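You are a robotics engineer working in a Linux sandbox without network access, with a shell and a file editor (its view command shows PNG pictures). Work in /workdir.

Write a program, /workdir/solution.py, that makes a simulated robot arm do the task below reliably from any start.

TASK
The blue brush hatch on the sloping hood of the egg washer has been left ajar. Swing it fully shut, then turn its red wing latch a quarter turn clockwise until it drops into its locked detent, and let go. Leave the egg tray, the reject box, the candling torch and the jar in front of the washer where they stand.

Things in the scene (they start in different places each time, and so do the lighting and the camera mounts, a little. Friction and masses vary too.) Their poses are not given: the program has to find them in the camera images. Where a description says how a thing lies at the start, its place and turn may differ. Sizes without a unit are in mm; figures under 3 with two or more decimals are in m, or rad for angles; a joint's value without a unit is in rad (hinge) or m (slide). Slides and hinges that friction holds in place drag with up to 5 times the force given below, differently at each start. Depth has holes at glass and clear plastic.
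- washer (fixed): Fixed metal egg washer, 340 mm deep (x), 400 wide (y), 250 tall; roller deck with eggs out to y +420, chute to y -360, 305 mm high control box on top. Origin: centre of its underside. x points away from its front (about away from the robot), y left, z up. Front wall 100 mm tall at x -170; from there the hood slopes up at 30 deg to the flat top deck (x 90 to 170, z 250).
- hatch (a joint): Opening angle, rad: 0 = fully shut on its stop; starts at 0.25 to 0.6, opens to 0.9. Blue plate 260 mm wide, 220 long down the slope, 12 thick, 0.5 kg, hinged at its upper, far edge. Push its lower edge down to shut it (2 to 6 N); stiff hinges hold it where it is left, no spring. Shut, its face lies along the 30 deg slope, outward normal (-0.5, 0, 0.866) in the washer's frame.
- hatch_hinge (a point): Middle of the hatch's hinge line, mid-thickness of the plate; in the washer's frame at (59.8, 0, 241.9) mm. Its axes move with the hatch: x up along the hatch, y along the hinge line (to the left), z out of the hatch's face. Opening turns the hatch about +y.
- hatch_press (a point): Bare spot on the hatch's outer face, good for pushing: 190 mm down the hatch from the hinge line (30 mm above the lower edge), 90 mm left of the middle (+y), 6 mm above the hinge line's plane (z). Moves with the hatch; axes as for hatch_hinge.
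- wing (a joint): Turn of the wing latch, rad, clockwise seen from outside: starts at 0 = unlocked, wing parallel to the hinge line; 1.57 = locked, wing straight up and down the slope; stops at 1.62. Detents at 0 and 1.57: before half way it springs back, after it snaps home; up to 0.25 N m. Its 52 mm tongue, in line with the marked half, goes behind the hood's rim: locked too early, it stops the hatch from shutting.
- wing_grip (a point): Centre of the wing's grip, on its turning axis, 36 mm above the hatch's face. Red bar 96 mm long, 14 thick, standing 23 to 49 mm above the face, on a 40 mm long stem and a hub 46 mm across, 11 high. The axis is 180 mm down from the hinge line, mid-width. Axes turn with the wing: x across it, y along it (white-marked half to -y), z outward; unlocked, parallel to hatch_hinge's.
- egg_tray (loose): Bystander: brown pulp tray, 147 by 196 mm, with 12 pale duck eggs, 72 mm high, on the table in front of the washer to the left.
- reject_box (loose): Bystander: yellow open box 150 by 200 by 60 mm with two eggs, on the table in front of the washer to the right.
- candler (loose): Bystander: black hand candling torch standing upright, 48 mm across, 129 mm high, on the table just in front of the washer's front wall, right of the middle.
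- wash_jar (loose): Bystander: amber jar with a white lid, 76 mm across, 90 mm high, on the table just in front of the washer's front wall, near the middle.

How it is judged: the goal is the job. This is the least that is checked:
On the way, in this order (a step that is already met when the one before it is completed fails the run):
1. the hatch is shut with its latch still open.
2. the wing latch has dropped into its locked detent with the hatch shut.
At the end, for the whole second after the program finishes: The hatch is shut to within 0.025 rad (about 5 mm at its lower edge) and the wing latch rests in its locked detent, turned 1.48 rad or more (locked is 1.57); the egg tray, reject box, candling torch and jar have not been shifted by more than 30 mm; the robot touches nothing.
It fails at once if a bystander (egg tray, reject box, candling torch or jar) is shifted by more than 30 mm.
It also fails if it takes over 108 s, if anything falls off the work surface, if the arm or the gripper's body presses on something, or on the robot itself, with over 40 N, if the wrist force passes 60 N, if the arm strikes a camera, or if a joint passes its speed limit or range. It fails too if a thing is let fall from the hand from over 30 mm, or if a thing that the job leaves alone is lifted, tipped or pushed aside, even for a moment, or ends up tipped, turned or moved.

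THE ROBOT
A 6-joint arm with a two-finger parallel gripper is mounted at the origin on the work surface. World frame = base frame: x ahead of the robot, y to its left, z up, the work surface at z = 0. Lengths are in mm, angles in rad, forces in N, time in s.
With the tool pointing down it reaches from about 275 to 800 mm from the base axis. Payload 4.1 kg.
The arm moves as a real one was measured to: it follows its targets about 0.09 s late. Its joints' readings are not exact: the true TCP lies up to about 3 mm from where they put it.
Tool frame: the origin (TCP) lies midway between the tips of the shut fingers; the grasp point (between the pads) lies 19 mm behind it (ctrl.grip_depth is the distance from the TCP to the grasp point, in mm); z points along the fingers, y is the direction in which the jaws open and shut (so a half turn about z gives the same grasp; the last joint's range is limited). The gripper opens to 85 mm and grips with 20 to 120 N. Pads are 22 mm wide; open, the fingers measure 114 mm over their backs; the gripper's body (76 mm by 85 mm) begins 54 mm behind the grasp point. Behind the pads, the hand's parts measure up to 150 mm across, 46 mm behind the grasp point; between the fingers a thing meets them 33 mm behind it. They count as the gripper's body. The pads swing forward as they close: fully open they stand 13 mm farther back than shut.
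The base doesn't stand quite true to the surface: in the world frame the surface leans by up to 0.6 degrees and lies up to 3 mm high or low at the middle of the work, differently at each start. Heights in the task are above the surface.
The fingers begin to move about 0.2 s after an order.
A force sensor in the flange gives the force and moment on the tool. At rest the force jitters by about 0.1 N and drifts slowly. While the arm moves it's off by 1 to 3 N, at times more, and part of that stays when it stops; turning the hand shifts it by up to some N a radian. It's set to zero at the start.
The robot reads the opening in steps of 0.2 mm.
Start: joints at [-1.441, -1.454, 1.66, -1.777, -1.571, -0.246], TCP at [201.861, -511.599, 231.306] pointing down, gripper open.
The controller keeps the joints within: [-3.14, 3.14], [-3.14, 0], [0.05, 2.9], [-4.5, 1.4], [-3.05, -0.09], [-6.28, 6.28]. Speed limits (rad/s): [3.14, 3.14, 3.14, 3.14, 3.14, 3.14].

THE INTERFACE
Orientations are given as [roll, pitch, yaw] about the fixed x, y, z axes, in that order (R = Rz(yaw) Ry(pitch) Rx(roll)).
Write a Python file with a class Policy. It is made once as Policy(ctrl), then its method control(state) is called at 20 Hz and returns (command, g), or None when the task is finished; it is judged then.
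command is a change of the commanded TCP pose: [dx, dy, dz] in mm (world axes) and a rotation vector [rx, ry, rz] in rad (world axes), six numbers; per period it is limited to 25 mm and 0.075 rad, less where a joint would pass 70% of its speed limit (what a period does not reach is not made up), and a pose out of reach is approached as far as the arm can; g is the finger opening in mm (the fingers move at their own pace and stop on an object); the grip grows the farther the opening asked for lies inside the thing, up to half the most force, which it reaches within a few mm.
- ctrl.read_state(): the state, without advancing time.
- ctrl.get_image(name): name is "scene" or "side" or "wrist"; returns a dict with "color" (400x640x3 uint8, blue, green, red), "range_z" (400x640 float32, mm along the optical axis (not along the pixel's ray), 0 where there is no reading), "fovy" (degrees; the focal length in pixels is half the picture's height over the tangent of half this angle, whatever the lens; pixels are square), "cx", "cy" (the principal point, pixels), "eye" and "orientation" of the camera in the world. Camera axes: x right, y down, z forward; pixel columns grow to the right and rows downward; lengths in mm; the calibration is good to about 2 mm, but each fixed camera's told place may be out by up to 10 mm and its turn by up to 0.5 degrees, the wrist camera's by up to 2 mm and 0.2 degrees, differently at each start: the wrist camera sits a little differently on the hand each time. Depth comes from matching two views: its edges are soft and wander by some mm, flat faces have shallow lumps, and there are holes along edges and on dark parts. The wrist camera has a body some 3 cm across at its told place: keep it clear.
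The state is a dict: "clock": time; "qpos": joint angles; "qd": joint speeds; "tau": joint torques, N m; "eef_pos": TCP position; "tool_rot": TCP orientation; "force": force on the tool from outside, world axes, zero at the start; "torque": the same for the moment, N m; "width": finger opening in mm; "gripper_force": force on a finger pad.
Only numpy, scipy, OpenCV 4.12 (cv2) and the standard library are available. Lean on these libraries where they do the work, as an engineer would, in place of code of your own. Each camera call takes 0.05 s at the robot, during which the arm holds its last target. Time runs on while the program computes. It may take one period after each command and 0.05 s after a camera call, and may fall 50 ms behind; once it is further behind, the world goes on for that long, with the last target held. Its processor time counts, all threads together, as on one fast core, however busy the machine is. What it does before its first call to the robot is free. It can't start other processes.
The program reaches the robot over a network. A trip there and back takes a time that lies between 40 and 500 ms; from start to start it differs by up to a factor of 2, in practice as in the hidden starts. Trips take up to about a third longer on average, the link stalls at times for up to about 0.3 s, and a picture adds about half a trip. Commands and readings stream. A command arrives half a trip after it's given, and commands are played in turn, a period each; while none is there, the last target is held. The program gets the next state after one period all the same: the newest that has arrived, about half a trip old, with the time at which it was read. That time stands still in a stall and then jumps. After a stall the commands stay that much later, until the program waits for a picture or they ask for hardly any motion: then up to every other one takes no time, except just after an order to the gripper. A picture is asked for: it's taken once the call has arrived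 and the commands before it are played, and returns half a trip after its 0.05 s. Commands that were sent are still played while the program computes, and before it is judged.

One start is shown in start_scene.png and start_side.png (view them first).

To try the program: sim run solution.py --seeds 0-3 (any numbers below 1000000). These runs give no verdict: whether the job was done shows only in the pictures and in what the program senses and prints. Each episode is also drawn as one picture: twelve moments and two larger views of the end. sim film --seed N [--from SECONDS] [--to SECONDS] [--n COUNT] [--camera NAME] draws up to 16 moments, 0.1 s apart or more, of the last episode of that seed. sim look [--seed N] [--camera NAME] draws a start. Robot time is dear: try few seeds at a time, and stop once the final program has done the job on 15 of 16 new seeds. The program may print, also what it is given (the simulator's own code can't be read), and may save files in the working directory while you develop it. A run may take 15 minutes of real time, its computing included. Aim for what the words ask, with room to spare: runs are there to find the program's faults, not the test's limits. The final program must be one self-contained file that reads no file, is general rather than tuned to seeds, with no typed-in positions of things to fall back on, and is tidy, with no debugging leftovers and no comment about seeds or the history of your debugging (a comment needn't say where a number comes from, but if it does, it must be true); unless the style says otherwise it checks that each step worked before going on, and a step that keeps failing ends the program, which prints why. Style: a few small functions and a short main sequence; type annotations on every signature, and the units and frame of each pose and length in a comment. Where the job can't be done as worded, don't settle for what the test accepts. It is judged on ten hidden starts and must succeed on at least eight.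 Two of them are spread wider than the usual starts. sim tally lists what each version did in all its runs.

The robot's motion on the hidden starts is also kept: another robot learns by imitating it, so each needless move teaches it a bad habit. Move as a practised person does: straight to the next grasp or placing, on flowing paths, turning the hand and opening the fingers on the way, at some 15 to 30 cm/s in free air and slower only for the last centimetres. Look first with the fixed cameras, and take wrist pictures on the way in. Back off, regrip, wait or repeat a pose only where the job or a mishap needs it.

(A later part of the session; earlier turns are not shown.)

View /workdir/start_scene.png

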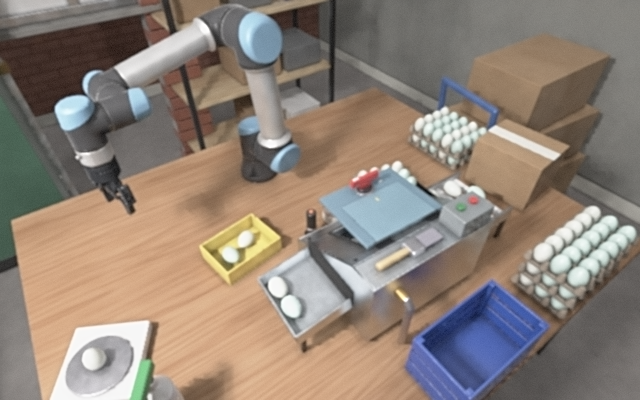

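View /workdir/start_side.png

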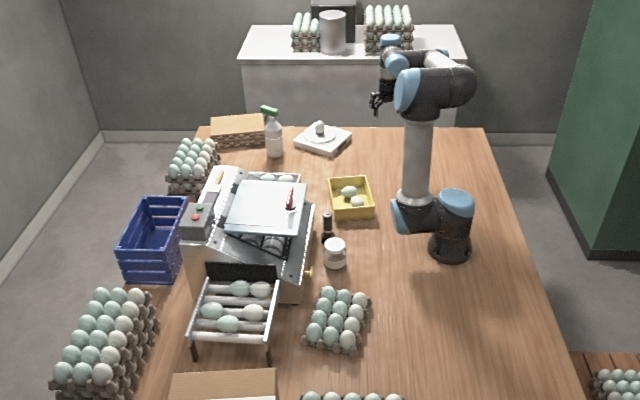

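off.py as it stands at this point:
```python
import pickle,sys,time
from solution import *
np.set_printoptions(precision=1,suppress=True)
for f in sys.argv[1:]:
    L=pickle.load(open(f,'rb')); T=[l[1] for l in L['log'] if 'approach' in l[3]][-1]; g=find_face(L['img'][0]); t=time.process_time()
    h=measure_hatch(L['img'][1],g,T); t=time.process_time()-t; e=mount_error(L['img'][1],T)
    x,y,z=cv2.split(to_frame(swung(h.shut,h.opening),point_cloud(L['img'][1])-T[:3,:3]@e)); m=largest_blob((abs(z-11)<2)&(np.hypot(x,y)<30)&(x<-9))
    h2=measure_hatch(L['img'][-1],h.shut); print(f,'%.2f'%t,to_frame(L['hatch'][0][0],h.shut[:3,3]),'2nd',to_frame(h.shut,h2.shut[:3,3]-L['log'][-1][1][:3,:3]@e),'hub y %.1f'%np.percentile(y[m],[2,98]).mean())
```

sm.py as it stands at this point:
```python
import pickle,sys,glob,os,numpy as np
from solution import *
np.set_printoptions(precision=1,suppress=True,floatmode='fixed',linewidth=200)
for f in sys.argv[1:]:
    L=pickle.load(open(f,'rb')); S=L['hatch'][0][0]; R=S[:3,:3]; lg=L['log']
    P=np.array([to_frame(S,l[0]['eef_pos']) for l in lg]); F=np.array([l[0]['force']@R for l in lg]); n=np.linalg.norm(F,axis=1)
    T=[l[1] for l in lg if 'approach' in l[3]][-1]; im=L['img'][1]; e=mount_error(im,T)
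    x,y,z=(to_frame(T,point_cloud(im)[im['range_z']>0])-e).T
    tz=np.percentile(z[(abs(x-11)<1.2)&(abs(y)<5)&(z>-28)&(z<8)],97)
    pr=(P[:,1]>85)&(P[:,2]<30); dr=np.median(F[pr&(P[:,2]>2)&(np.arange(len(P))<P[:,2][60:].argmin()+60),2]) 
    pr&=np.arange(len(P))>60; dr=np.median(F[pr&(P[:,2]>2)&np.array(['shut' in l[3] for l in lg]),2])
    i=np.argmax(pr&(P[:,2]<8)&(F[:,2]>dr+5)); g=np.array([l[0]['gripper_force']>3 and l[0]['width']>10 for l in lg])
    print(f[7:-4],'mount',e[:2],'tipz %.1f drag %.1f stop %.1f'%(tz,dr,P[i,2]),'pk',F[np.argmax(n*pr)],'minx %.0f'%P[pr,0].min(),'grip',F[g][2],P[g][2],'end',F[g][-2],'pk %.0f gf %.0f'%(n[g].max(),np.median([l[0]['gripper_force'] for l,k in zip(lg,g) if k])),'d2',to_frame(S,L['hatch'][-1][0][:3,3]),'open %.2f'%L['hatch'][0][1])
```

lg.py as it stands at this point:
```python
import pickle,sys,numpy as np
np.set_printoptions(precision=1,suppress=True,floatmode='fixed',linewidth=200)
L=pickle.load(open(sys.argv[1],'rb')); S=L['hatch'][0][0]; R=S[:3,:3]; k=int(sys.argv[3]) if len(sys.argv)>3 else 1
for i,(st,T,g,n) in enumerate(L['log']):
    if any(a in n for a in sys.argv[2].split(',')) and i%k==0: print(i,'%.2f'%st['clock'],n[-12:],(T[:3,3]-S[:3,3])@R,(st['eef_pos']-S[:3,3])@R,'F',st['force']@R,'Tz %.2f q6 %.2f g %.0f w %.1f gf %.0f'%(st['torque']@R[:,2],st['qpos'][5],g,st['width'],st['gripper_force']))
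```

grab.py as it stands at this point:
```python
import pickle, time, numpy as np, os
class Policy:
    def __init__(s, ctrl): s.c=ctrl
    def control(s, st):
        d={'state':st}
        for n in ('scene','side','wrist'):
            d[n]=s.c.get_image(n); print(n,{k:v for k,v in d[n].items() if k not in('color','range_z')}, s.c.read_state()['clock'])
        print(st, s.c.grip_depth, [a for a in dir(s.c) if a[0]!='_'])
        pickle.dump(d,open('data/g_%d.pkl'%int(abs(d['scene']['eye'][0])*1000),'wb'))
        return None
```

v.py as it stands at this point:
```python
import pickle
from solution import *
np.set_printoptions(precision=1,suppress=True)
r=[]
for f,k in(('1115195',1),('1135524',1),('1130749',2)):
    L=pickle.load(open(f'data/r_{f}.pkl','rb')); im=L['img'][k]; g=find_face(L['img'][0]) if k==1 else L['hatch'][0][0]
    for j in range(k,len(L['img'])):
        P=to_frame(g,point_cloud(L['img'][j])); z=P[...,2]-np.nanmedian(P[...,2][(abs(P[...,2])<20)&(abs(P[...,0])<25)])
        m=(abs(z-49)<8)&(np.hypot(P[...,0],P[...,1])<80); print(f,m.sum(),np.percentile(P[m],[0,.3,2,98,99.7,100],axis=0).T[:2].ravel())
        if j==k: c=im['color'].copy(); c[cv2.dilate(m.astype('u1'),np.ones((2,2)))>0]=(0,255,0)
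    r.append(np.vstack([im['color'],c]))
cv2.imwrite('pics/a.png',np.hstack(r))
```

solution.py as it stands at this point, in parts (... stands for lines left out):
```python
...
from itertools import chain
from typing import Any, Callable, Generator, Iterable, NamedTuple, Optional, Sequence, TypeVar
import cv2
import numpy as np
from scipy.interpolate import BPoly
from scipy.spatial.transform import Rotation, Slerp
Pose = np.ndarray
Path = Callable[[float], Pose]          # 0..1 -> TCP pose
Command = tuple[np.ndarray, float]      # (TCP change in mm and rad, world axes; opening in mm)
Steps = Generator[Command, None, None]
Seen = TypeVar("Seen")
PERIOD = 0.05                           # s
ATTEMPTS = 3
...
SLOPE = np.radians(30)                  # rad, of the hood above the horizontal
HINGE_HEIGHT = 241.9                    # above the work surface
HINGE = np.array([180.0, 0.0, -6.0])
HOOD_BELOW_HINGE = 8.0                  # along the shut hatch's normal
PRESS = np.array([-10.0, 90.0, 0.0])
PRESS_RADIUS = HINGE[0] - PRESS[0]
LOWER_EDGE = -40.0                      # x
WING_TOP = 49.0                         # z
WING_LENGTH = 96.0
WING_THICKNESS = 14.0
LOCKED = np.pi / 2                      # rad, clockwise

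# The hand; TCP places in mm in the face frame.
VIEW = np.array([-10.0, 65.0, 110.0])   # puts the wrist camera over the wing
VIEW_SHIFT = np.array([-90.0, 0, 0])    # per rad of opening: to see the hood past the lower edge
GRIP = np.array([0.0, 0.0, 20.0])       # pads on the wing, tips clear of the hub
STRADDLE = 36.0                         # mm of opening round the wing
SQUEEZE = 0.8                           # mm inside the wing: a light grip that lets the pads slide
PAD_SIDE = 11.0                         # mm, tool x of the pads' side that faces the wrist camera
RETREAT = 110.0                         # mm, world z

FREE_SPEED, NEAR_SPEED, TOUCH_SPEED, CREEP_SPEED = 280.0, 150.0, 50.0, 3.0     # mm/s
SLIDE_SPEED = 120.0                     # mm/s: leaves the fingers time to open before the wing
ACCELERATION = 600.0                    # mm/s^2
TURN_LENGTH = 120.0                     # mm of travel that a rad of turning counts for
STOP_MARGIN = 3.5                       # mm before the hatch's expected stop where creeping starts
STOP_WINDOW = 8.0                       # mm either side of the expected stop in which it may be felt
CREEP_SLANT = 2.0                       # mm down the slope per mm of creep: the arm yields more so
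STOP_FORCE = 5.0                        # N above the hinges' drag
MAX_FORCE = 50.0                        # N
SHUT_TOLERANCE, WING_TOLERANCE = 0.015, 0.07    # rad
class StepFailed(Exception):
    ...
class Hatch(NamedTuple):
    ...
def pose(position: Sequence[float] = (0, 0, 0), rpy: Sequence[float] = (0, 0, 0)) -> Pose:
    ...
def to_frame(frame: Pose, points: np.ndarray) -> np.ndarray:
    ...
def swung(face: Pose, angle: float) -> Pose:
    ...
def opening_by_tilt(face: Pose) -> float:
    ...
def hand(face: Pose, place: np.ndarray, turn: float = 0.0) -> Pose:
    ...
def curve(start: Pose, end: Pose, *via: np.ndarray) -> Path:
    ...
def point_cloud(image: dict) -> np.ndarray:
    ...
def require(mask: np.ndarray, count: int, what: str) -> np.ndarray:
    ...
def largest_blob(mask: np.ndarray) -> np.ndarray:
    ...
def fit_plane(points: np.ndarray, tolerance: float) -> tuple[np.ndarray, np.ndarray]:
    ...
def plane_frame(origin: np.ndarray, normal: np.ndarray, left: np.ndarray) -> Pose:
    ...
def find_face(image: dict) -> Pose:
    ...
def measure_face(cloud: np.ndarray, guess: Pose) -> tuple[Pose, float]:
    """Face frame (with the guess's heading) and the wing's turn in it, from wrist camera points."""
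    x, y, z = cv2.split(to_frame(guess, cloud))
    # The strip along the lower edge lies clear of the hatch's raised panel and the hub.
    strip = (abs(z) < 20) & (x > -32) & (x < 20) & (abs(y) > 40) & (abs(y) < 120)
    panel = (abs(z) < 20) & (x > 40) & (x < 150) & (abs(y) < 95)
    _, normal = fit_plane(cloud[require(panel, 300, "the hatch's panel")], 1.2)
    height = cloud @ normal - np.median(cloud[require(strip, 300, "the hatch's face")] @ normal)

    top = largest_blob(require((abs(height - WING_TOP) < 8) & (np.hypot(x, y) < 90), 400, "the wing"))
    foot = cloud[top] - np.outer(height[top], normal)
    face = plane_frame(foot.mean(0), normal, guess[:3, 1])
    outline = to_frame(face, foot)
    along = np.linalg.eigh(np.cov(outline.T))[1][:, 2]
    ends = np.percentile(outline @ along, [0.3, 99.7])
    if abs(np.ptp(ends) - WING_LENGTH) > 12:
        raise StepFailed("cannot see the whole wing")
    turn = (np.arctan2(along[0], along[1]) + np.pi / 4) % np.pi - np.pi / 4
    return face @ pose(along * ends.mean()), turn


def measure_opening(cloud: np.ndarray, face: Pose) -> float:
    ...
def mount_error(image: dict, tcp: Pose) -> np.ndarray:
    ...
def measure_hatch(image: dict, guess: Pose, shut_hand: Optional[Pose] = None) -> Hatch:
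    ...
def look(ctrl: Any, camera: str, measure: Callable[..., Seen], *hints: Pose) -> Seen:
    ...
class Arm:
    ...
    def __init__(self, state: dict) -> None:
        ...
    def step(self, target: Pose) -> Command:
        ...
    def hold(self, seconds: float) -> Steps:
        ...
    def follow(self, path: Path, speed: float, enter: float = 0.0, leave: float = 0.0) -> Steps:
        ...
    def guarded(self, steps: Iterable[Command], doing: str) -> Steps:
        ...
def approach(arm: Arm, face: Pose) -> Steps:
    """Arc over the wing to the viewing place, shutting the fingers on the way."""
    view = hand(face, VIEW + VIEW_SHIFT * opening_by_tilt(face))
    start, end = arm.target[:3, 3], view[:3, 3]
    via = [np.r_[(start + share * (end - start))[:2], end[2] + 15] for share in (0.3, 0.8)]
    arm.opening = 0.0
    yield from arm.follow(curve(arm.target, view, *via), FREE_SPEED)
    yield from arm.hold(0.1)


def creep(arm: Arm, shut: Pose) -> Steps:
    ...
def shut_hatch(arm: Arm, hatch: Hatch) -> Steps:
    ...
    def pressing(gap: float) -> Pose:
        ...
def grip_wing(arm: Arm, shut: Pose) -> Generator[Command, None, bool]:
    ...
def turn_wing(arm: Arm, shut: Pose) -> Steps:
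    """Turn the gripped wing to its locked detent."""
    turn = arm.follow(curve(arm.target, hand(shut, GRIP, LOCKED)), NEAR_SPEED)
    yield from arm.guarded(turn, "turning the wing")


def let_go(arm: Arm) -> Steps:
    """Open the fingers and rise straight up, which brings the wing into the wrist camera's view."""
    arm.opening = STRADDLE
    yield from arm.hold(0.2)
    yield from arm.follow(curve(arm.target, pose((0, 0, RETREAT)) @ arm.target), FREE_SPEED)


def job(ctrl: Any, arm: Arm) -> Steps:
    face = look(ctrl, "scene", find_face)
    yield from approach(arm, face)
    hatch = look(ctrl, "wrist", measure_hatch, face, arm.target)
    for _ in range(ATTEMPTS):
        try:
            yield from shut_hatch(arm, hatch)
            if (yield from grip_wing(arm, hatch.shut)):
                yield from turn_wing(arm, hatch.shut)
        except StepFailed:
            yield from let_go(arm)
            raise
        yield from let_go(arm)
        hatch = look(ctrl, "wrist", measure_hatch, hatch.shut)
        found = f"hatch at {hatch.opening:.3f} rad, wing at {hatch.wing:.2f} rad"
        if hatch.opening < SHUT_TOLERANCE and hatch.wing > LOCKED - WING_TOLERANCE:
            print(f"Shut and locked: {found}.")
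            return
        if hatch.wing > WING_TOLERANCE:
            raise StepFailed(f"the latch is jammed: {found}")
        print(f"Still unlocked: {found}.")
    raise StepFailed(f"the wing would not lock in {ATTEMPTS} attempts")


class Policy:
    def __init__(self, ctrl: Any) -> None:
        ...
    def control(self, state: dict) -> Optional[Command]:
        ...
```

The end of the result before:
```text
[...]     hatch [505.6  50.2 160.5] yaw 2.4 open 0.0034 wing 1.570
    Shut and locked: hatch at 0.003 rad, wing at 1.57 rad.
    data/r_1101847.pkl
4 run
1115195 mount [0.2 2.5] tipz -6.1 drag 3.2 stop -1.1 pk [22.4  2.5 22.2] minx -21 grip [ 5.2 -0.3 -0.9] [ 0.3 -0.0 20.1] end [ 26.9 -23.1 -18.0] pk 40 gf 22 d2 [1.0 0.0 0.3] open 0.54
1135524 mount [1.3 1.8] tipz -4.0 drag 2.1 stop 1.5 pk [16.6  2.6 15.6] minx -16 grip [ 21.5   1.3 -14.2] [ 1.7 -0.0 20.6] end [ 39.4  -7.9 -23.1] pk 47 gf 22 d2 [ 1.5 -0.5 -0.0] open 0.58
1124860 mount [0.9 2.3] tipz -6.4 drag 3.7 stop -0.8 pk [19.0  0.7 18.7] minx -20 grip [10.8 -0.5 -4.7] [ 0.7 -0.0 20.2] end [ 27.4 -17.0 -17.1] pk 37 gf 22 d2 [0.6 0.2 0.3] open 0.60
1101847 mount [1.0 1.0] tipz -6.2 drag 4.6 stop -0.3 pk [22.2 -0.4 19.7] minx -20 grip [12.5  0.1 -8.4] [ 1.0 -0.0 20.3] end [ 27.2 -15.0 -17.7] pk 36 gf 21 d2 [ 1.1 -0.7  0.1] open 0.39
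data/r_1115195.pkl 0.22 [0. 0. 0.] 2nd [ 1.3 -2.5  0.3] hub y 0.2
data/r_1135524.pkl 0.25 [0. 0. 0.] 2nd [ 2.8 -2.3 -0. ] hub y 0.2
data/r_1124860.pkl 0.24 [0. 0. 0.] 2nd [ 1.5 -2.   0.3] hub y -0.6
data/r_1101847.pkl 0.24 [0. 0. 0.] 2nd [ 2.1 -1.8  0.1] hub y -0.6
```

```bash
cd /workdir; cat > ed.py <<'E'
s=open('solution.py').read()
def rep(a,b):
    global s
    assert s.count(a)==1,a
    s=s.replace(a,b)
rep("PAD_SIDE = 11.0                         # mm, tool x of the pads' side that faces the wrist camera","PAD_SIDE = 12.8                         # mm, tool x at which wrist depth should show the pads' side")
rep('''    ends = np.percentile(outline @ along, [0.3, 99.7])
''','''    across = np.cross(along, (0, 0, 1))
    ends, sides = np.percentile(outline @ along, [0.3, 99.7]), np.percentile(outline @ across, [2, 98])
''')
rep('pose(along * ends.mean())','pose(along * ends.mean() + across * sides.mean())')
rep('''    """Turn the gripped wing to its locked detent."""
    turn = arm.follow(curve(arm.target, hand(shut, GRIP, LOCKED)), NEAR_SPEED)''','''    """Turn the wing to its locked detent, about the place to which the grip has drawn the hand."""
    axis = np.r_[to_frame(shut, arm.state["eef_pos"])[0], GRIP[1:]]
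    turn = arm.follow(curve(arm.target, hand(shut, axis, LOCKED)), NEAR_SPEED)''')
open('solution.py','w').write(s)
E
python3 ed.py; python3 off.py $(grep -o 'data/r_.*pkl' out.txt)
cat solution.py dbg_tail.py > dbg.py; sim run dbg.py --seeds 4,8-11 | tee out.txt | grep -v drawn; python3 sm.py $(grep -o 'data/r_.*pkl' out.txt);python3 lg.py data/r_1135524.pkl grip,turn,let 2
```

```text
data/r_1115195.pkl 0.18 [ 1.  -1.8 -0.2] 2nd [-1.6 -1.   0.4] hub y 0.0
data/r_1135524.pkl 0.27 [ 1.1 -1.8 -0.2] 2nd [-0.1 -0.9  0.1] hub y 0.3
data/r_1124860.pkl 0.24 [ 1.1 -1.8 -0.2] 2nd [-1.4 -0.6  0.5] hub y -0.9
data/r_1101847.pkl 0.22 [ 1.1 -1.8 -0.1] 2nd [-0.8 -0.4  0.3] hub y -0.5
seed 4: ran (13.9 s)
  peaks (forces smoothed over 0.04 s; joint_speed as a share of its limit): {'wrist_N': 24.81, 'joint_speed': 0.49}
  printed:
    hatch [536.5  21.9 158.1] yaw 4.5 open 0.5761 wing 0.000
    hatch [536.7  22.9 158.3] yaw 4.3 open -0.0004 wing 1.566
    Shut and locked: hatch at -0.000 rad, wing at 1.57 rad.
    data/r_1135524.pkl
seed 8: ran (14.8 s, 0.06 s of it while the program computed)
  peaks (forces smoothed over 0.04 s; joint_speed as a share of its limit): {'wrist_N': 23.05, 'joint_speed': 0.51}
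  printed:
    hatch [523.9 137.3 157.4] yaw 7.7 open 0.4793 wing 0.000
    hatch [524.1 138.8 157.8] yaw 7.7 open -0.0006 wing 1.569
    Shut and locked: hatch at -0.001 rad, wing at 1.57 rad.
    data/r_1152583.pkl
seed 9: ran (15.17 s)
  peaks (forces smoothed over 0.04 s; joint_speed as a share of its limit): {'wrist_N': 23.32, 'joint_speed': 0.49}
  printed:
    hatch [569.9  16.  157.8] yaw 0.3 open 0.4997 wing 0.000
    hatch [569.3  18.9 157.5] yaw 0.3 open -0.0010 wing 1.568
    Shut and locked: hatch at -0.001 rad, wing at 1.57 rad.
    data/r_1126525.pkl
seed 10: ran (14.54 s, 0.05 s of it while the program computed)
  peaks (forces smoothed over 0.04 s; joint_speed as a share of its limit): {'wrist_N': 31.85, 'joint_speed': 0.48}
  printed:
    hatch [551.8 -12.3 158.4] yaw 10.2 open 0.4286 wing 0.000
    hatch [552.5 -12.9 158.8] yaw 10.1 open -0.0008 wing 1.564
    Shut and locked: hatch at -0.001 rad, wing at 1.56 rad.
    data/r_1125041.pkl
seed 11: ran (13.72 s)
  peaks (forces smoothed over 0.04 s; joint_speed as a share of its limit): {'wrist_N': 31.22, 'joint_speed': 0.49}
  printed:
    hatch [ 470.1 -112.   153.9] yaw -18.7 open 0.3028 wing 0.000
    hatch [ 473.1 -110.   155.2] yaw -18.6 open -0.0005 wing 1.567
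    Shut and locked: hatch at -0.000 rad, wing at 1.57 rad.
    data/r_1105267.pkl
5 run
1135524 mount [-0.5  1.8] tipz 3.1 drag 2.1 stop 1.7 pk [17.4  2.6 16.3] minx -16 grip [11.4  1.1 -9.8] [ 0.8 -0.0 20.3] end [ 7.0  5.3 -4.9] pk 25 gf 23 d2 [0.4 0.9 0.1] open 0.58
1152583 mount [-1.1  1.1] tipz -0.5 drag 1.7 stop -0.4 pk [14.2  0.8 16.5] minx -19 grip [ 2.6  2.0 -4.2] [ 0.4 -0.0 20.1] end [-6.1 11.2  6.0] pk 14 gf 23 d2 [0.6 1.4 0.2] open 0.48
1126525 mount [-0.4  2.5] tipz 0.0 drag 3.3 stop -1.6 pk [16.1 -0.0 16.5] minx -22 grip [-1.9 -1.0  2.7] [-0.0 -0.1 20.0] end [-11.8   2.9  10.5] pk 16 gf 23 d2 [-0.7  2.9  0.0] open 0.50
1125041 mount [-2.3  0.2] tipz 0.0 drag 2.9 stop 0.6 pk [23.6  3.8 22.5] minx -18 grip [ 0.9  0.6 -0.8] [ 0.1 -0.0 20.1] end [ 11.0  -4.8 -10.1] pk 16 gf 23 d2 [ 0.7 -0.6  0.0] open 0.43
1105267 mount [-2.4  1.8] tipz 2.3 drag 4.1 stop 1.2 pk [18.7  0.4 23.8] minx -17 grip [10.6  0.4 -9.1] [ 1.0 -0.0 20.3] end [-7.6  8.1  9.3] pk 21 gf 24 d2 [2.5 2.8 0.1] open 0.30
132 7.50 grip_wing [-16.6  90.0   1.7] [-13.7  89.9   1.7] F [8.6 1.5 8.2] Tz 0.01 q6 1.42 g 36 w 0.0 gf 5
134 7.60 grip_wing [-11.6  89.7   8.7] [-13.9  89.9   1.6] F [11.7  1.8 10.0] Tz 0.01 q6 1.42 g 36 w 0.0 gf 6
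136 7.69 grip_wing [-5.1 86.3 17.6] [-14.0  89.9   1.5] F [13.0  1.7 12.4] Tz 0.00 q6 1.42 g 36 w 0.0 gf 7
138 7.78 grip_wing [-1.8 76.1 21.7] [-14.2  89.9   1.5] F [14.4  1.9 13.9] Tz 0.02 q6 1.42 g 36 w 0.0 gf 8
140 7.83 grip_wing [-0.7 64.3 22.5] [-14.3  89.9   1.4] F [16.2  2.1 15.0] Tz 0.03 q6 1.42 g 36 w 0.0 gf 8
142 8.00 grip_wing [-0.3 52.6 22.5] [-15.1  89.9   1.7] F [5.1 2.0 3.9] Tz -0.00 q6 1.42 g 36 w 0.0 gf 3
144 8.09 grip_wing [-0.1 40.9 22.1] [-14.7  89.9   4.4] F [-1.8  0.9 -2.6] Tz -0.01 q6 1.42 g 36 w 1.4 gf 0
146 8.18 grip_wing [-0.0 29.1 21.6] [-10.1  89.1  10.8] F [-1.0  1.3 -1.5] Tz -0.03 q6 1.42 g 36 w 13.3 gf 0
148 8.28 grip_wing [-0.0 17.3 21.0] [-3.9 83.1 18.9] F [-0.3  2.2  0.0] Tz 0.02 q6 1.41 g 36 w 29.6 gf 0
150 8.39 grip_wing [-0.0  6.5 20.4] [-1.2 71.6 22.1] F [-0.9  2.0 -1.0] Tz -0.01 q6 1.38 g 13 w 36.0 gf 0
152 8.48 grip_wing [-0.0  0.7 20.0] [-0.5 60.9 22.6] F [-1.1  1.6 -0.6] Tz -0.02 q6 1.36 g 13 w 36.0 gf 0
154 8.60 grip_wing [-0.0 -0.0 20.0] [-0.2 47.2 22.3] F [-1.4  0.8 -1.4] Tz -0.00 q6 1.33 g 13 w 36.0 gf 0
156 8.70 grip_wing [-0.0 -0.0 20.0] [-0.0 35.4 21.9] F [-0.7  1.3 -1.3] Tz -0.00 q6 1.30 g 13 w 36.0 gf 0
158 8.79 grip_wing [-0.0 -0.0 20.0] [-0.0 24.6 21.3] F [-0.9  1.5 -1.0] Tz -0.00 q6 1.27 g 13 w 36.0 gf 0
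160 8.88 grip_wing [-0.0 -0.0 20.0] [ 0.0 14.0 20.8] F [ 0.1  1.5 -0.8] Tz -0.00 q6 1.25 g 13 w 36.0 gf 0
162 8.97 grip_wing [-0.0 -0.0 20.0] [ 0.0  5.9 20.3] F [-0.3  0.3 -1.8] Tz 0.01 q6 1.23 g 13 w 36.0 gf 0
164 9.07 grip_wing [-0.0 -0.0 20.0] [ 0.0  0.7 20.0] F [-0.9  0.2 -1.4] Tz -0.00 q6 1.22 g 13 w 30.1 gf 0
166 9.14 grip_wing [-0.0 -0.0 20.0] [-0.0  0.0 20.0] F [-0.4  0.8 -1.2] Tz -0.02 q6 1.22 g 13 w 20.2 gf 0
168 9.29 wing/guarded [ 0.0  0.0 20.0] [ 0.8 -0.0 20.3] F [11.7  1.2 -9.9] Tz -0.03 q6 1.22 g 13 w 13.6 gf 23
170 9.41 wing/guarded [ 0.0 -0.0 20.0] [ 0.9 -0.0 20.3] F [11.7  1.2 -9.9] Tz -0.04 q6 1.22 g 13 w 13.6 gf 23
172 9.50 wing/guarded [ 0.1  0.0 20.0] [ 0.9 -0.0 20.3] F [ 11.7   0.9 -10.1] Tz -0.03 q6 1.22 g 13 w 13.6 gf 23
174 9.61 wing/guarded [ 0.1  0.0 20.0] [ 0.8 -0.0 20.3] F [ 11.6   0.9 -10.2] Tz -0.02 q6 1.22 g 13 w 13.6 gf 23
176 9.69 wing/guarded [ 0.2  0.0 20.0] [ 0.8 -0.0 20.3] F [ 11.8   0.8 -10.1] Tz 0.18 q6 1.23 g 13 w 13.6 gf 23
178 9.78 wing/guarded [ 0.2 -0.0 20.0] [ 0.8 -0.0 20.3] F [ 11.3   0.5 -10.2] Tz 0.21 q6 1.27 g 13 w 13.6 gf 23
180 9.90 wing/guarded [ 0.3 -0.0 20.0] [ 0.9 -0.0 20.2] F [ 9.6  1.2 -8.8] Tz 0.23 q6 1.37 g 13 w 13.6 gf 23
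182 9.99 wing/guarded [ 0.3 -0.0 20.0] [ 0.9  0.0 20.2] F [10.1  1.6 -8.8] Tz 0.22 q6 1.47 g 13 w 13.6 gf 23
184 10.08 wing/guarded [ 0.3 -0.0 20.0] [ 0.9  0.0 20.2] F [ 9.2  2.8 -8.7] Tz 0.21 q6 1.58 g 13 w 13.6 gf 23
186 10.18 wing/guarded [ 0.4 -0.0 20.0] [ 0.9  0.1 20.2] F [ 9.3  3.6 -8.0] Tz 0.19 q6 1.70 g 13 w 13.6 gf 23
188 10.28 wing/guarded [ 0.4  0.0 20.0] [ 0.9  0.1 20.2] F [ 8.4  3.2 -7.8] Tz 0.20 q6 1.81 g 13 w 13.6 gf 23
190 10.35 wing/guarded [ 0.5  0.0 20.0] [ 1.0  0.1 20.2] F [ 8.4  3.6 -8.5] Tz 0.15 q6 1.90 g 13 w 13.6 gf 23
192 10.50 wing/guarded [ 0.5  0.0 20.0] [ 1.0  0.1 20.2] F [ 7.9  3.6 -7.2] Tz 0.09 q6 2.08 g 13 w 13.6 gf 23
194 10.60 wing/guarded [ 0.6  0.0 20.0] [ 1.0  0.1 20.2] F [ 7.8  4.1 -7.1] Tz 0.10 q6 2.20 g 13 w 13.6 gf 23
196 10.69 wing/guarded [ 0.6  0.0 20.0] [ 1.1  0.1 20.2] F [ 7.4  4.1 -6.4] Tz 0.03 q6 2.31 g 13 w 13.6 gf 23
198 10.80 let_go/hold [ 0.6  0.0 20.0] [ 1.1  0.0 20.2] F [ 8.3  3.9 -6.5] Tz 0.03 q6 2.43 g 36 w 13.6 gf 23
200 10.89 let_go/hold [ 0.6  0.0 20.0] [ 1.1  0.0 20.2] F [ 7.5  5.7 -5.4] Tz 0.01 q6 2.54 g 36 w 13.6 gf 23
202 10.97 et_go/follow [ 0.9  0.0 20.7] [ 1.1  0.0 20.2] F [ 8.3  5.0 -5.7] Tz -0.01 q6 2.63 g 36 w 13.6 gf 23
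204 11.03 et_go/follow [ 3.6  0.0 25.4] [ 1.1  0.0 20.2] F [ 8.1  4.9 -5.1] Tz -0.04 q6 2.69 g 36 w 13.6 gf 23
206 11.18 et_go/follow [ 9.0  0.0 34.8] [ 1.2  0.0 20.2] F [ 7.5  5.0 -5.4] Tz -0.01 q6 2.78 g 36 w 13.6 gf 24
208 11.28 et_go/follow [17.1  0.1 48.9] [ 1.2  0.0 20.2] F [ 7.0  5.3 -4.9] Tz 0.05 q6 2.79 g 36 w 13.6 gf 24
210 11.39 et_go/follow [27.9  0.1 67.7] [ 0.8 -0.0 20.1] F [ 0.3  5.1 -1.0] Tz 0.03 q6 2.79 g 36 w 18.4 gf 0
212 11.50 et_go/follow [38.7  0.1 86.6] [ 1.4  0.0 21.6] F [ 1.0  4.6 -2.2] Tz 0.03 q6 2.79 g 36 w 34.3 gf 0
214 11.58 et_go/follow [ 46.8   0.2 100.7] [ 3.9  0.0 26.0] F [ 0.3  4.2 -2.3] Tz 0.04 q6 2.79 g 36 w 36.0 gf 0
216 11.69 et_go/follow [ 52.2   0.2 110.1] [10.0  0.0 36.7] F [ 0.8  4.2 -2.2] Tz 0.01 q6 2.79 g 36 w 36.0 gf 0
218 11.78 et_go/follow [ 54.9   0.2 114.8] [17.7  0.1 49.9] F [ 0.9  4.3 -2.1] Tz 0.04 q6 2.79 g 36 w 36.0 gf 0
```

```bash
cd /workdir; cat > grab.py <<'E'
import pickle
class Policy:
    def __init__(s, ctrl): s.c=ctrl
    def control(s, st):
        d=s.c.get_image('scene'); f='data/s_%d.pkl'%int(d['eye'][0]*1000); print(f); pickle.dump(d,open(f,'wb'))
E
sim run grab.py --seeds 20-49 > og.txt; cat > v.py <<'E'
import pickle,re,glob
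from solution import *
np.set_printoptions(precision=0,suppress=True); r=[]
for i,f in enumerate(re.findall(r'data/s_\d+.pkl',open('og.txt').read())):
    im=pickle.load(open(f,'rb')); c=im['color'].copy()
    try:
        F=find_face(im); P=point_cloud(im); h,s,_=cv2.split(cv2.cvtColor(c,cv2.COLOR_BGR2HSV))
        m=((h<6)|(h>168))&(s>60)&(P[...,0]>0)&(np.hypot(P[...,0],P[...,1])<800)&(abs(P[...,2]-272)<110)
        print(20+i,F[:3,3],'yaw %.0f open %.2f'%(np.degrees(np.arctan2(-F[0,1],F[1,1])),opening_by_tilt(F)),sorted(cv2.connectedComponentsWithStats(m.astype('u1'))[2][1:,4].tolist())[::-1][:3])
        q=to_frame(pose(im['eye'],im['orientation']),np.array([[-40,-130,0],[-40,130,0],[180,130,0],[180,-130,0]])@F[:3,:3].T+F[:3,3]); fo=200/np.tan(np.radians(im['fovy'])/2)
        cv2.polylines(c,[(q[:,:2]/q[:,2:]*fo+(im['cx'],im['cy'])).astype(int)],True,(0,255,0))
    except StepFailed as e: print(20+i,e)
    r.append(c[100:320,240:540])
cv2.imwrite('pics/a.png',np.vstack([np.hstack(r[i:i+6]) for i in range(0,30,6)]))
for f in glob.glob('data/r_*'):
    L=pickle.load(open(f,'rb')); S=L['hatch'][0][0]; lg=[l for l in L['log'] if 'shut_hatch/g' in l[3]]
    z=np.array([to_frame(S,l[0]['eef_pos'])[2] for l in lg]); p=np.array([l[0]['force']@S[:3,2] for l in lg]); d=np.median(p[(z>8)&(z<.8*(L['hatch'][0][1]*190-3.5))])
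    Q=np.array([l[0]['qpos'] for l in L['log']])
    print(f,'excess before stop %.1f'%((p[(z<8)&(z>z[-1]+.6)]-d).max()),'q3max %.2f q5 %.2f %.2f'%(Q[:,2].max(),Q[:,4].min(),Q[:,4].max()))
E
python3 v.py
```

View /workdir/pics/a.png

```text
20 [465. -10. 246.] yaw -10 open 0.51 [284, 55]
21 [532.  75. 217.] yaw -11 open 0.35 [331, 1, 1]
22 [513. -61. 227.] yaw -10 open 0.41 [342, 55]
23 [515. -54. 234.] yaw -21 open 0.45 [351, 76]
24 [498. -93. 240.] yaw 3 open 0.48 [299, 65]
25 [ 463. -159.  196.] yaw -11 open 0.23 [375, 70, 1]
26 [536.  31. 247.] yaw -10 open 0.52 [282, 4, 1]
27 [ 476. -116.  253.] yaw -17 open 0.55 [396, 77]
28 [ 489. -135.  225.] yaw -7 open 0.40 [414, 84]
29 [558. -72. 204.] yaw 6 open 0.28 [302, 75]
30 [514. -57. 243.] yaw -11 open 0.50 [311, 65, 1]
31 [502. -49. 235.] yaw -20 open 0.45 [317, 65, 1]
32 [512. 119. 241.] yaw 3 open 0.49 [235, 47]
33 [467. -35. 234.] yaw -9 open 0.45 [295, 47]
34 [497.   3. 202.] yaw -1 open 0.27 [370, 62]
35 [ 442. -145.  202.] yaw -12 open 0.26 [322, 58, 3]
36 [529.  77. 238.] yaw 9 open 0.47 [229, 51, 1]
37 [535. -88. 213.] yaw -18 open 0.33 [404, 8]
38 [471. -71. 228.] yaw -3 open 0.41 [308, 45]
39 [520.  35. 230.] yaw -0 open 0.43 [243, 49, 1]
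40 [ 452. -116.  213.] yaw -14 open 0.33 [377, 75]
41 [481. 105. 249.] yaw 11 open 0.53 [145, 46]
42 [515. -60. 203.] yaw -2 open 0.27 [315, 59]
43 [ 498. -112.  232.] yaw 2 open 0.44 [266, 53]
44 [502.  55. 206.] yaw 12 open 0.29 [253, 52, 1]
45 [492.  33. 247.] yaw 10 open 0.52 [264, 54]
46 [ 515. -170.  215.] yaw -14 open 0.34 [370, 77]
47 [494.  46. 248.] yaw -1 open 0.52 [262, 50]
48 [545. -14. 252.] yaw -8 open 0.55 [329]
49 [532.  29. 239.] yaw -1 open 0.47 [248, 60]
numpy/_core/fromnumeric.py:3860: RuntimeWarning: Mean of empty slice.
  return _methods._mean(a, axis=axis, dtype=dtype,
numpy/_core/_methods.py:144: RuntimeWarning: invalid value encountered in scalar divide
  ret = ret.dtype.type(ret / rcount)
Traceback (most recent call last):
  File "/workdir/v.py", line 19, in <module>
    print(f,'excess before stop %.1f'%((p[(z<8)&(z>z[-1]+.6)]-d).max()),'q3max %.2f q5 %.2f %.2f'%(Q[:,2].max(),Q[:,4].min(),Q[:,4].max()))
                                                   ~^^^^
IndexError: index -1 is out of bounds for axis 0 with size 0
```

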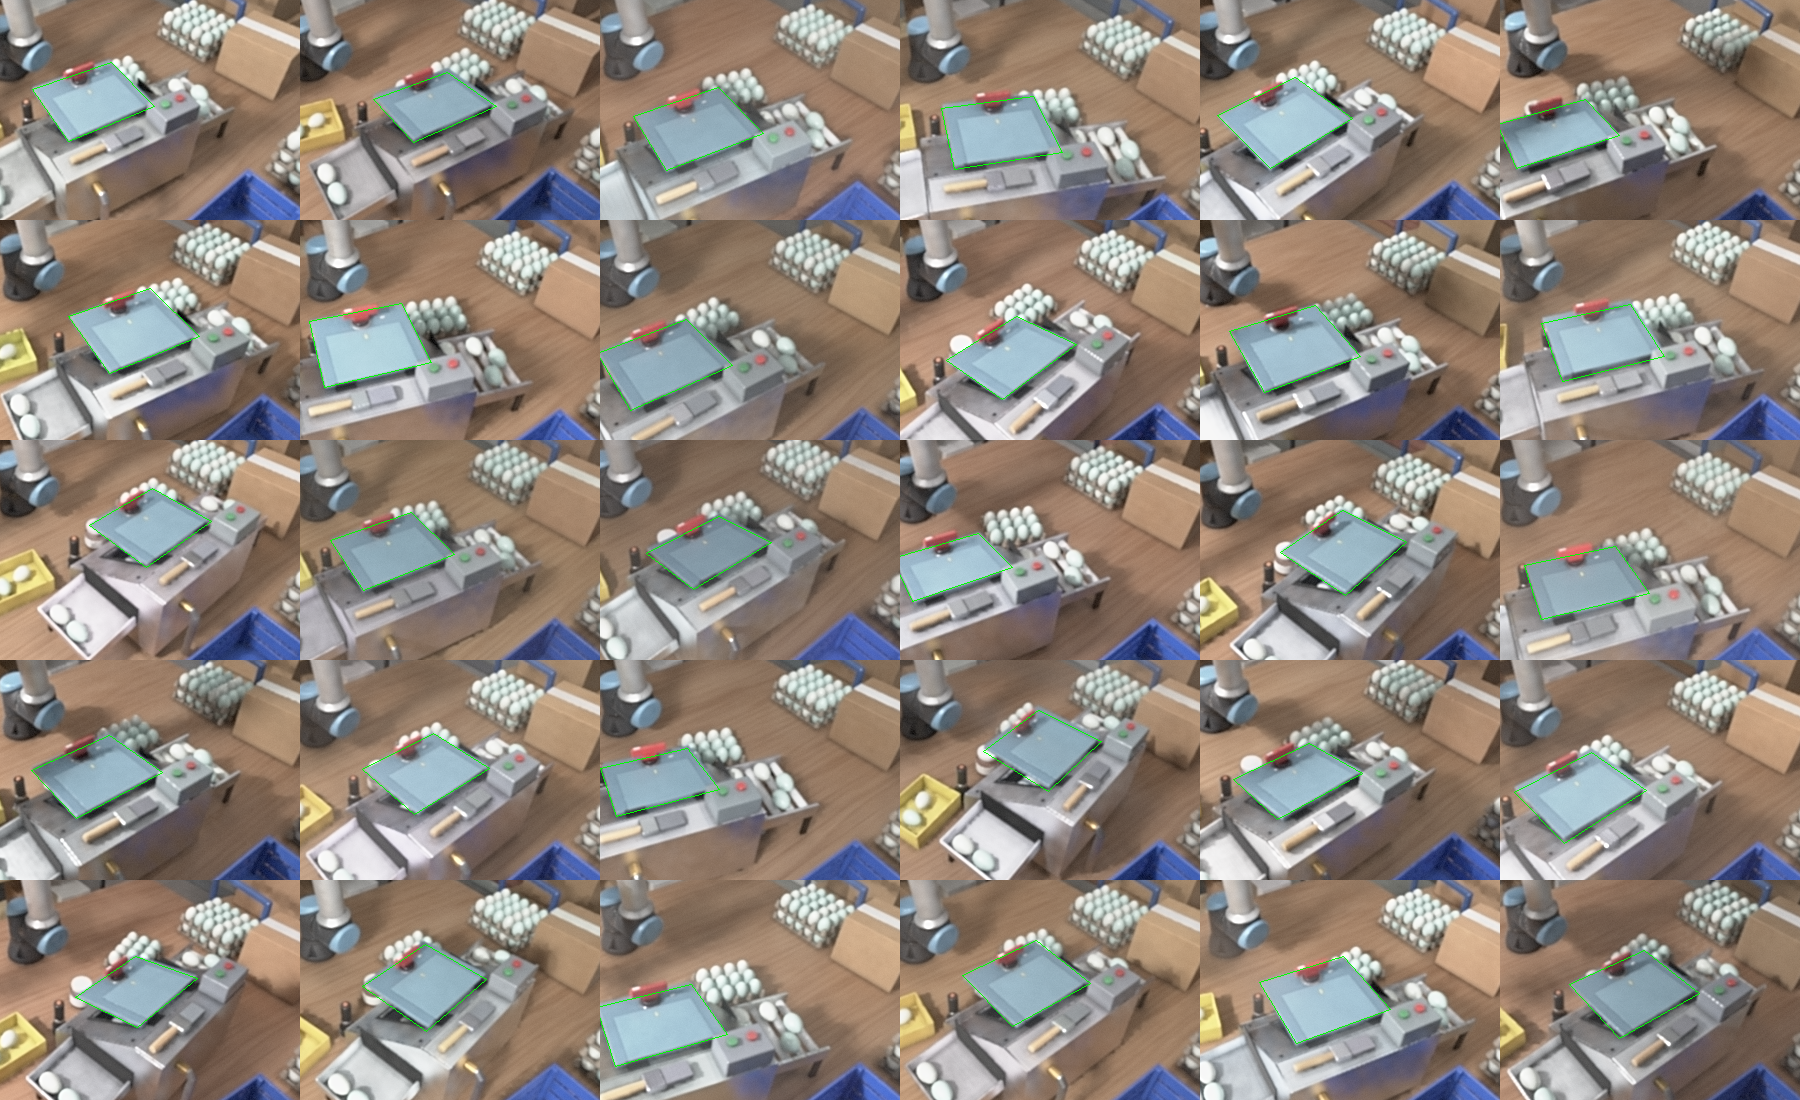

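```bash
cd /workdir; cat solution.py dbg_tail.py > dbg.py; sim run dbg.py --seeds 35,41,46 | tee out.txt | grep -v drawn; python3 sm.py $(grep -o 'data/r_.*pkl' out.txt)
(cat solution.py; cat <<'E'
_g=grip_wing; _n=[0]
def grip_wing(arm,shut):
    global SQUEEZE
    SQUEEZE=0.8 if _n[0] else -10; _n[0]+=1
    return (yield from _g(arm,shut))
E
) > fault.py; sim run fault.py --seeds 29
cat > v.py <<'E'
import pickle,glob
from solution import *
for f in glob.glob('data/r_*'):
    L=pickle.load(open(f,'rb')); S=L['hatch'][0][0]; lg=[l for l in L['log'] if 'shut_hatch' in l[3]]
    z=np.array([to_frame(S,l[0]['eef_pos'])[2] for l in lg]); p=np.array([l[0]['force']@S[:3,2] for l in lg]); d=np.median(p[(z>8)&(z<.8*(L['hatch'][0][1]*190-3.5))])
    Q=np.array([l[0]['qpos'] for l in L['log']]); O=swung(S,L['hatch'][0][1])
    A=np.array([to_frame(O,l[0]['eef_pos']) for l in L['log'] if 'approach' in l[3]]); 
    x,y,zz=cv2.split(to_frame(O,point_cloud(L['img'][1]))); rows=np.nonzero(largest_blob((abs(zz-49)<8)&(np.hypot(x,y)<90)))[0]
    print(f,'excess %.1f'%((p[(z<8)&(z>z[-1]+.6)]-d).max()),'q3max %.2f'%Q[:,2].max(),'clear %.0f'%A[A[:,1]>-170,2].min(),'wing rows',rows.min(),rows.max(),'coarse err',to_frame(O,find_face(L['img'][0])[:3,3]).round())
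E
python3 v.py
```

```text
seed 35: ran (14.06 s, 0.06 s of it while the program computed)
  peaks (forces smoothed over 0.04 s; joint_speed as a share of its limit): {'wrist_N': 37.41, 'joint_speed': 0.48}
  printed:
    hatch [ 457.4 -137.5  157.7] yaw -11.8 open 0.2834 wing 0.000
    hatch [ 458.6 -134.8  157.9] yaw -11.9 open -0.0009 wing 1.568
    Shut and locked: hatch at -0.001 rad, wing at 1.57 rad.
    data/r_1134279.pkl
seed 41: ran (14.62 s)
  peaks (forces smoothed over 0.04 s; joint_speed as a share of its limit): {'wrist_N': 27.37, 'joint_speed': 0.5}
  printed:
    hatch [491.8 110.3 158. ] yaw 13.0 open 0.5502 wing 0.000
    hatch [490.8 111.2 158.4] yaw 12.9 open -0.0002 wing 1.565
    Shut and locked: hatch at -0.000 rad, wing at 1.57 rad.
    data/r_1109471.pkl
seed 46: ran (14.54 s)
  peaks (forces smoothed over 0.04 s; joint_speed as a share of its limit): {'wrist_N': 34.39, 'joint_speed': 0.49}
  printed:
    hatch [ 529.8 -171.9  159. ] yaw -14.0 open 0.3812 wing 0.000
    hatch [ 528.1 -169.2  157.8] yaw -14.0 open -0.0007 wing 1.572
    Shut and locked: hatch at -0.001 rad, wing at 1.57 rad.
    data/r_1115048.pkl
3 run
1134279 mount [-2.3  1.7] tipz 2.1 drag 4.0 stop 0.6 pk [19.3  3.3 22.5] minx -18 grip [-0.3  0.6  1.0] [ 0.1 -0.0 20.1] end [-23.6  15.7  29.1] pk 41 gf 25 d2 [ 0.7  2.8 -0.1] open 0.28
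1109471 mount [0.1 1.7] tipz -1.4 drag 3.2 stop 0.4 pk [20.0  0.7 19.0] minx -18 grip [ 6.1 -0.3 -4.7] [ 0.4 -0.0 20.1] end [ 6.5  0.1 -6.0] pk 11 gf 23 d2 [-0.4  1.1  0.8] open 0.55
1115048 mount [0.4 1.5] tipz 3.7 drag 2.5 stop 0.1 pk [20.1  1.9 22.2] minx -19 grip [-5.9  1.1  7.7] [-0.3 -0.0 20.0] end [-18.8  10.1  24.7] pk 34 gf 24 d2 [-2.6  2.3  0.1] open 0.38
seed 29: stopped at 12.24 s: the force at the wrist passed 60 N (12.24 s)
  peaks (forces smoothed over 0.04 s; joint_speed as a share of its limit): {'wrist_N': 60.8, 'joint_speed': 0.44}
seed 29 drawn, picture: /workdir/pics/film_62_29.png
1 run
data/r_1109471.pkl excess -0.7 q3max 2.38 clear 101 wing rows 14 195 coarse err [ 9. -3. -4.]
data/r_1115195.pkl excess -0.5 q3max 2.38 clear 97 wing rows 15 198 coarse err [  4.  -4. -10.]
data/r_1125041.pkl excess -0.2 q3max 2.31 clear 114 wing rows 0 177 coarse err [ 9.  7. -5.]
data/r_1123949.pkl excess 0.3 q3max 2.24 clear 100 wing rows 10 205 coarse err [-1. -7. -6.]
data/r_1105267.pkl excess 1.0 q3max 2.40 clear 116 wing rows 37 210 coarse err [  0. -11.  -1.]
data/r_1126525.pkl excess 0.6 q3max 2.21 clear 108 wing rows 9 188 coarse err [ 1.  1. -4.]
data/r_1123548.pkl excess -0.3 q3max 2.30 clear 108 wing rows 17 210 coarse err [  4. -11.  -3.]
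data/r_1152583.pkl excess -0.3 q3max 2.26 clear 114 wing rows 37 210 coarse err [ 14. -12.  -3.]
data/r_1127743.pkl excess 0.6 q3max 2.32 clear 109 wing rows 10 202 coarse err [ 1. -5. -1.]
data/r_1135524.pkl excess 0.3 q3max 2.30 clear 103 wing rows 23 198 coarse err [ 5. -6. -0.]
data/r_1130749.pkl excess 0.0 q3max 2.35 clear 99 wing rows 0 190 coarse err [ 1.  2. -3.]
data/r_1115048.pkl excess -0.6 q3max 2.27 clear 109 wing rows 7 193 coarse err [ 4. -2. -9.]
data/r_1101847.pkl excess -0.4 q3max 2.36 clear 112 wing rows 12 197 coarse err [ 3. -4. -9.]
data/r_1124860.pkl excess 0.3 q3max 2.30 clear 97 wing rows 23 202 coarse err [10. -8. -6.]
data/r_1134279.pkl excess -0.8 q3max 2.45 clear 115 wing rows 34 210 coarse err [  2. -11.  -5.]
```

```bash
cd /workdir; sim film --seed 29 --from 11.4 --to 12.24 --n 6 --camera wrist | tee o.txt; cp $(grep -o '/workdir/pics/[^ ]*png' o.txt | tail -1) pics/a.png
```

View /workdir/pics/a.png

```text
picture: /workdir/pics/part_0_29.png
```

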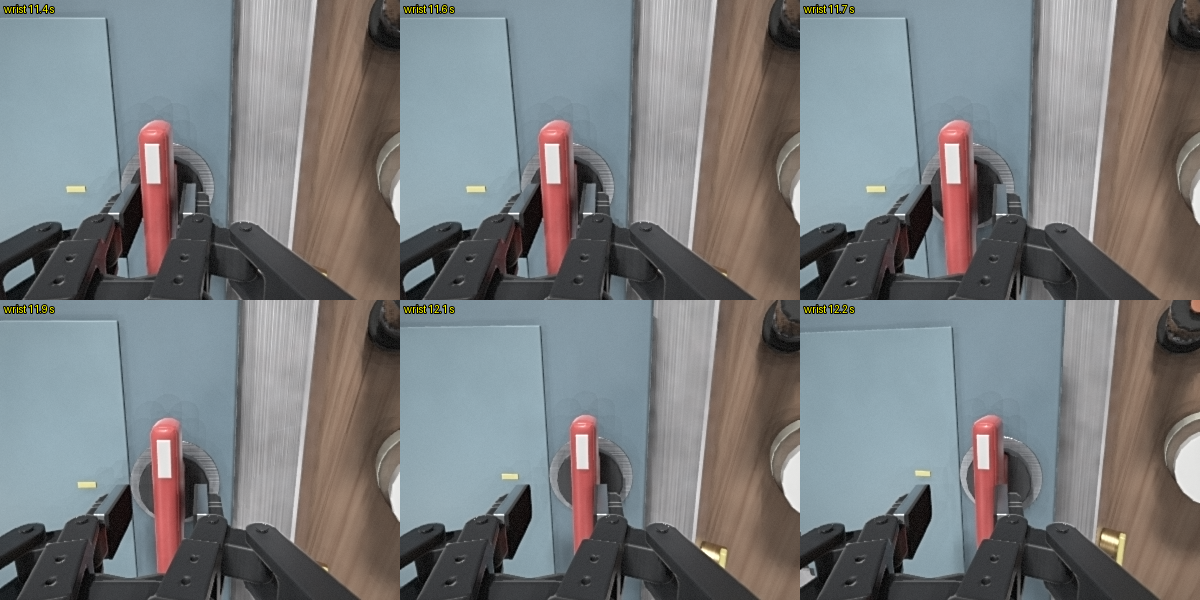

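```bash
cd /workdir; cat > ed.py <<'E'
s=open('solution.py').read()
def rep(a,b):
    global s
    assert s.count(a)==1,a
    s=s.replace(a,b)
rep("PAD_SIDE = 12.8","PAD_SIDE = 12.3")
rep("SQUEEZE = 0.8","SQUEEZE = 0.4")
rep("[-10.0, 65.0, 110.0]","[-10.0, 55.0, 125.0]")
rep("RETREAT = 110.0                         # mm, world z","RETREAT = np.array([-55.0, 0, -100.0])  # mm, tool frame: along the wing and away from the hatch")
rep("pose((0, 0, RETREAT)) @ arm.target","arm.target @ pose(RETREAT)")
rep("and rise straight up, which","and draw back, which")
rep('''        hatch = look(ctrl, "wrist", measure_hatch, hatch.shut)
''','''        hatch = look(ctrl, "wrist", measure_hatch, hatch.shut)._replace(shut=hatch.shut)
''')
rep("end[2] + 15]","end[2]]")
open('solution.py','w').write(s)
E
python3 ed.py
(cat solution.py; cat <<'E'
_g=grip_wing; _n=[0]
def grip_wing(arm,shut):
    global SQUEEZE
    SQUEEZE=0.4 if _n[0] else -10; _n[0]+=1
    return (yield from _g(arm,shut))
E
) > fault.py; sim run fault.py --seeds 29
cat solution.py dbg_tail.py > dbg.py; sim run dbg.py --seeds 35,4,27 | tee out.txt | grep -v drawn; python3 sm.py $(grep -o 'data/r_.*pkl' out.txt); python3 v.py | grep -F "$(grep -o 'data/r_.*pkl' out.txt)"
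```

```text
seed 29: ran (22.86 s, 0.05 s of it while the program computed)
  peaks (forces smoothed over 0.04 s; joint_speed as a share of its limit): {'wrist_N': 29.89, 'joint_speed': 0.44}
  printed:
    Still unlocked: hatch at -0.001 rad, wing at -0.00 rad.
    Shut and locked: hatch at -0.001 rad, wing at 1.56 rad.
seed 29 drawn, picture: /workdir/pics/film_63_29.png
1 run
seed 35: ran (14.17 s, 0.07 s of it while the program computed)
  peaks (forces smoothed over 0.04 s; joint_speed as a share of its limit): {'wrist_N': 29.79, 'joint_speed': 0.48}
  printed:
    hatch [ 457.5 -136.5  157.7] yaw -11.9 open 0.2833 wing 0.000
    hatch [ 458.9 -134.9  158.2] yaw -12.0 open -0.0008 wing 1.568
    Shut and locked: hatch at -0.001 rad, wing at 1.57 rad.
    data/r_1134279.pkl
seed 4: ran (13.95 s)
  peaks (forces smoothed over 0.04 s; joint_speed as a share of its limit): {'wrist_N': 27.85, 'joint_speed': 0.5}
  printed:
    hatch [536.4  22.5 158. ] yaw 4.2 open 0.5763 wing 0.000
    hatch [536.7  22.9 158.3] yaw 4.1 open -0.0001 wing 1.563
    Shut and locked: hatch at -0.000 rad, wing at 1.56 rad.
    data/r_1135524.pkl
seed 27: ran (15.13 s, 0.06 s of it while the program computed)
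  peaks (forces smoothed over 0.04 s; joint_speed as a share of its limit): {'wrist_N': 28.42, 'joint_speed': 0.5}
  printed:
    hatch [ 487.9 -124.6  159.1] yaw -16.3 open 0.5757 wing 0.000
    hatch [ 489.2 -122.3  159.3] yaw -16.3 open -0.0001 wing 1.568
    Shut and locked: hatch at -0.000 rad, wing at 1.57 rad.
    data/r_1128990.pkl
3 run
1134279 mount [-1.8  1.7] tipz -3.0 drag 4.1 stop 0.5 pk [18.1  2.9 21.7] minx -18 grip [ 0.4  0.4 -0.7] [ 0.2 -0.0 20.1] end [-8.9  6.5  8.5] pk 14 gf 13 d2 [ 1.1  1.8 -0.1] open 0.28
1135524 mount [0.1 1.7] tipz -0.7 drag 2.0 stop 1.8 pk [20.0  2.8 18.4] minx -16 grip [ 13.0   0.8 -12.3] [ 0.9 -0.0 20.3] end [ 14.3  -0.2 -13.5] pk 24 gf 11 d2 [0.4 0.3 0.1] open 0.58
1128990 mount [0.1 2.5] tipz -1.8 drag 4.1 stop 0.1 pk [18.8 -1.1 22.5] minx -19 grip [ 14.8  -1.0 -11.1] [ 1.0 -0.1 20.3] end [-0.7 -1.0  1.6] pk 22 gf 12 d2 [ 0.5  2.6 -0.2] open 0.58
data/r_1128990.pkl excess 1.2 q3max 2.37 clear 102 wing rows 22 189 coarse err [ 7.  6. -5.]
data/r_1135524.pkl excess 0.2 q3max 2.30 clear 107 wing rows 49 207 coarse err [ 5. -7. -0.]
data/r_1134279.pkl excess 0.3 q3max 2.45 clear 122 wing rows 59 219 coarse err [  3. -12.  -5.]
```

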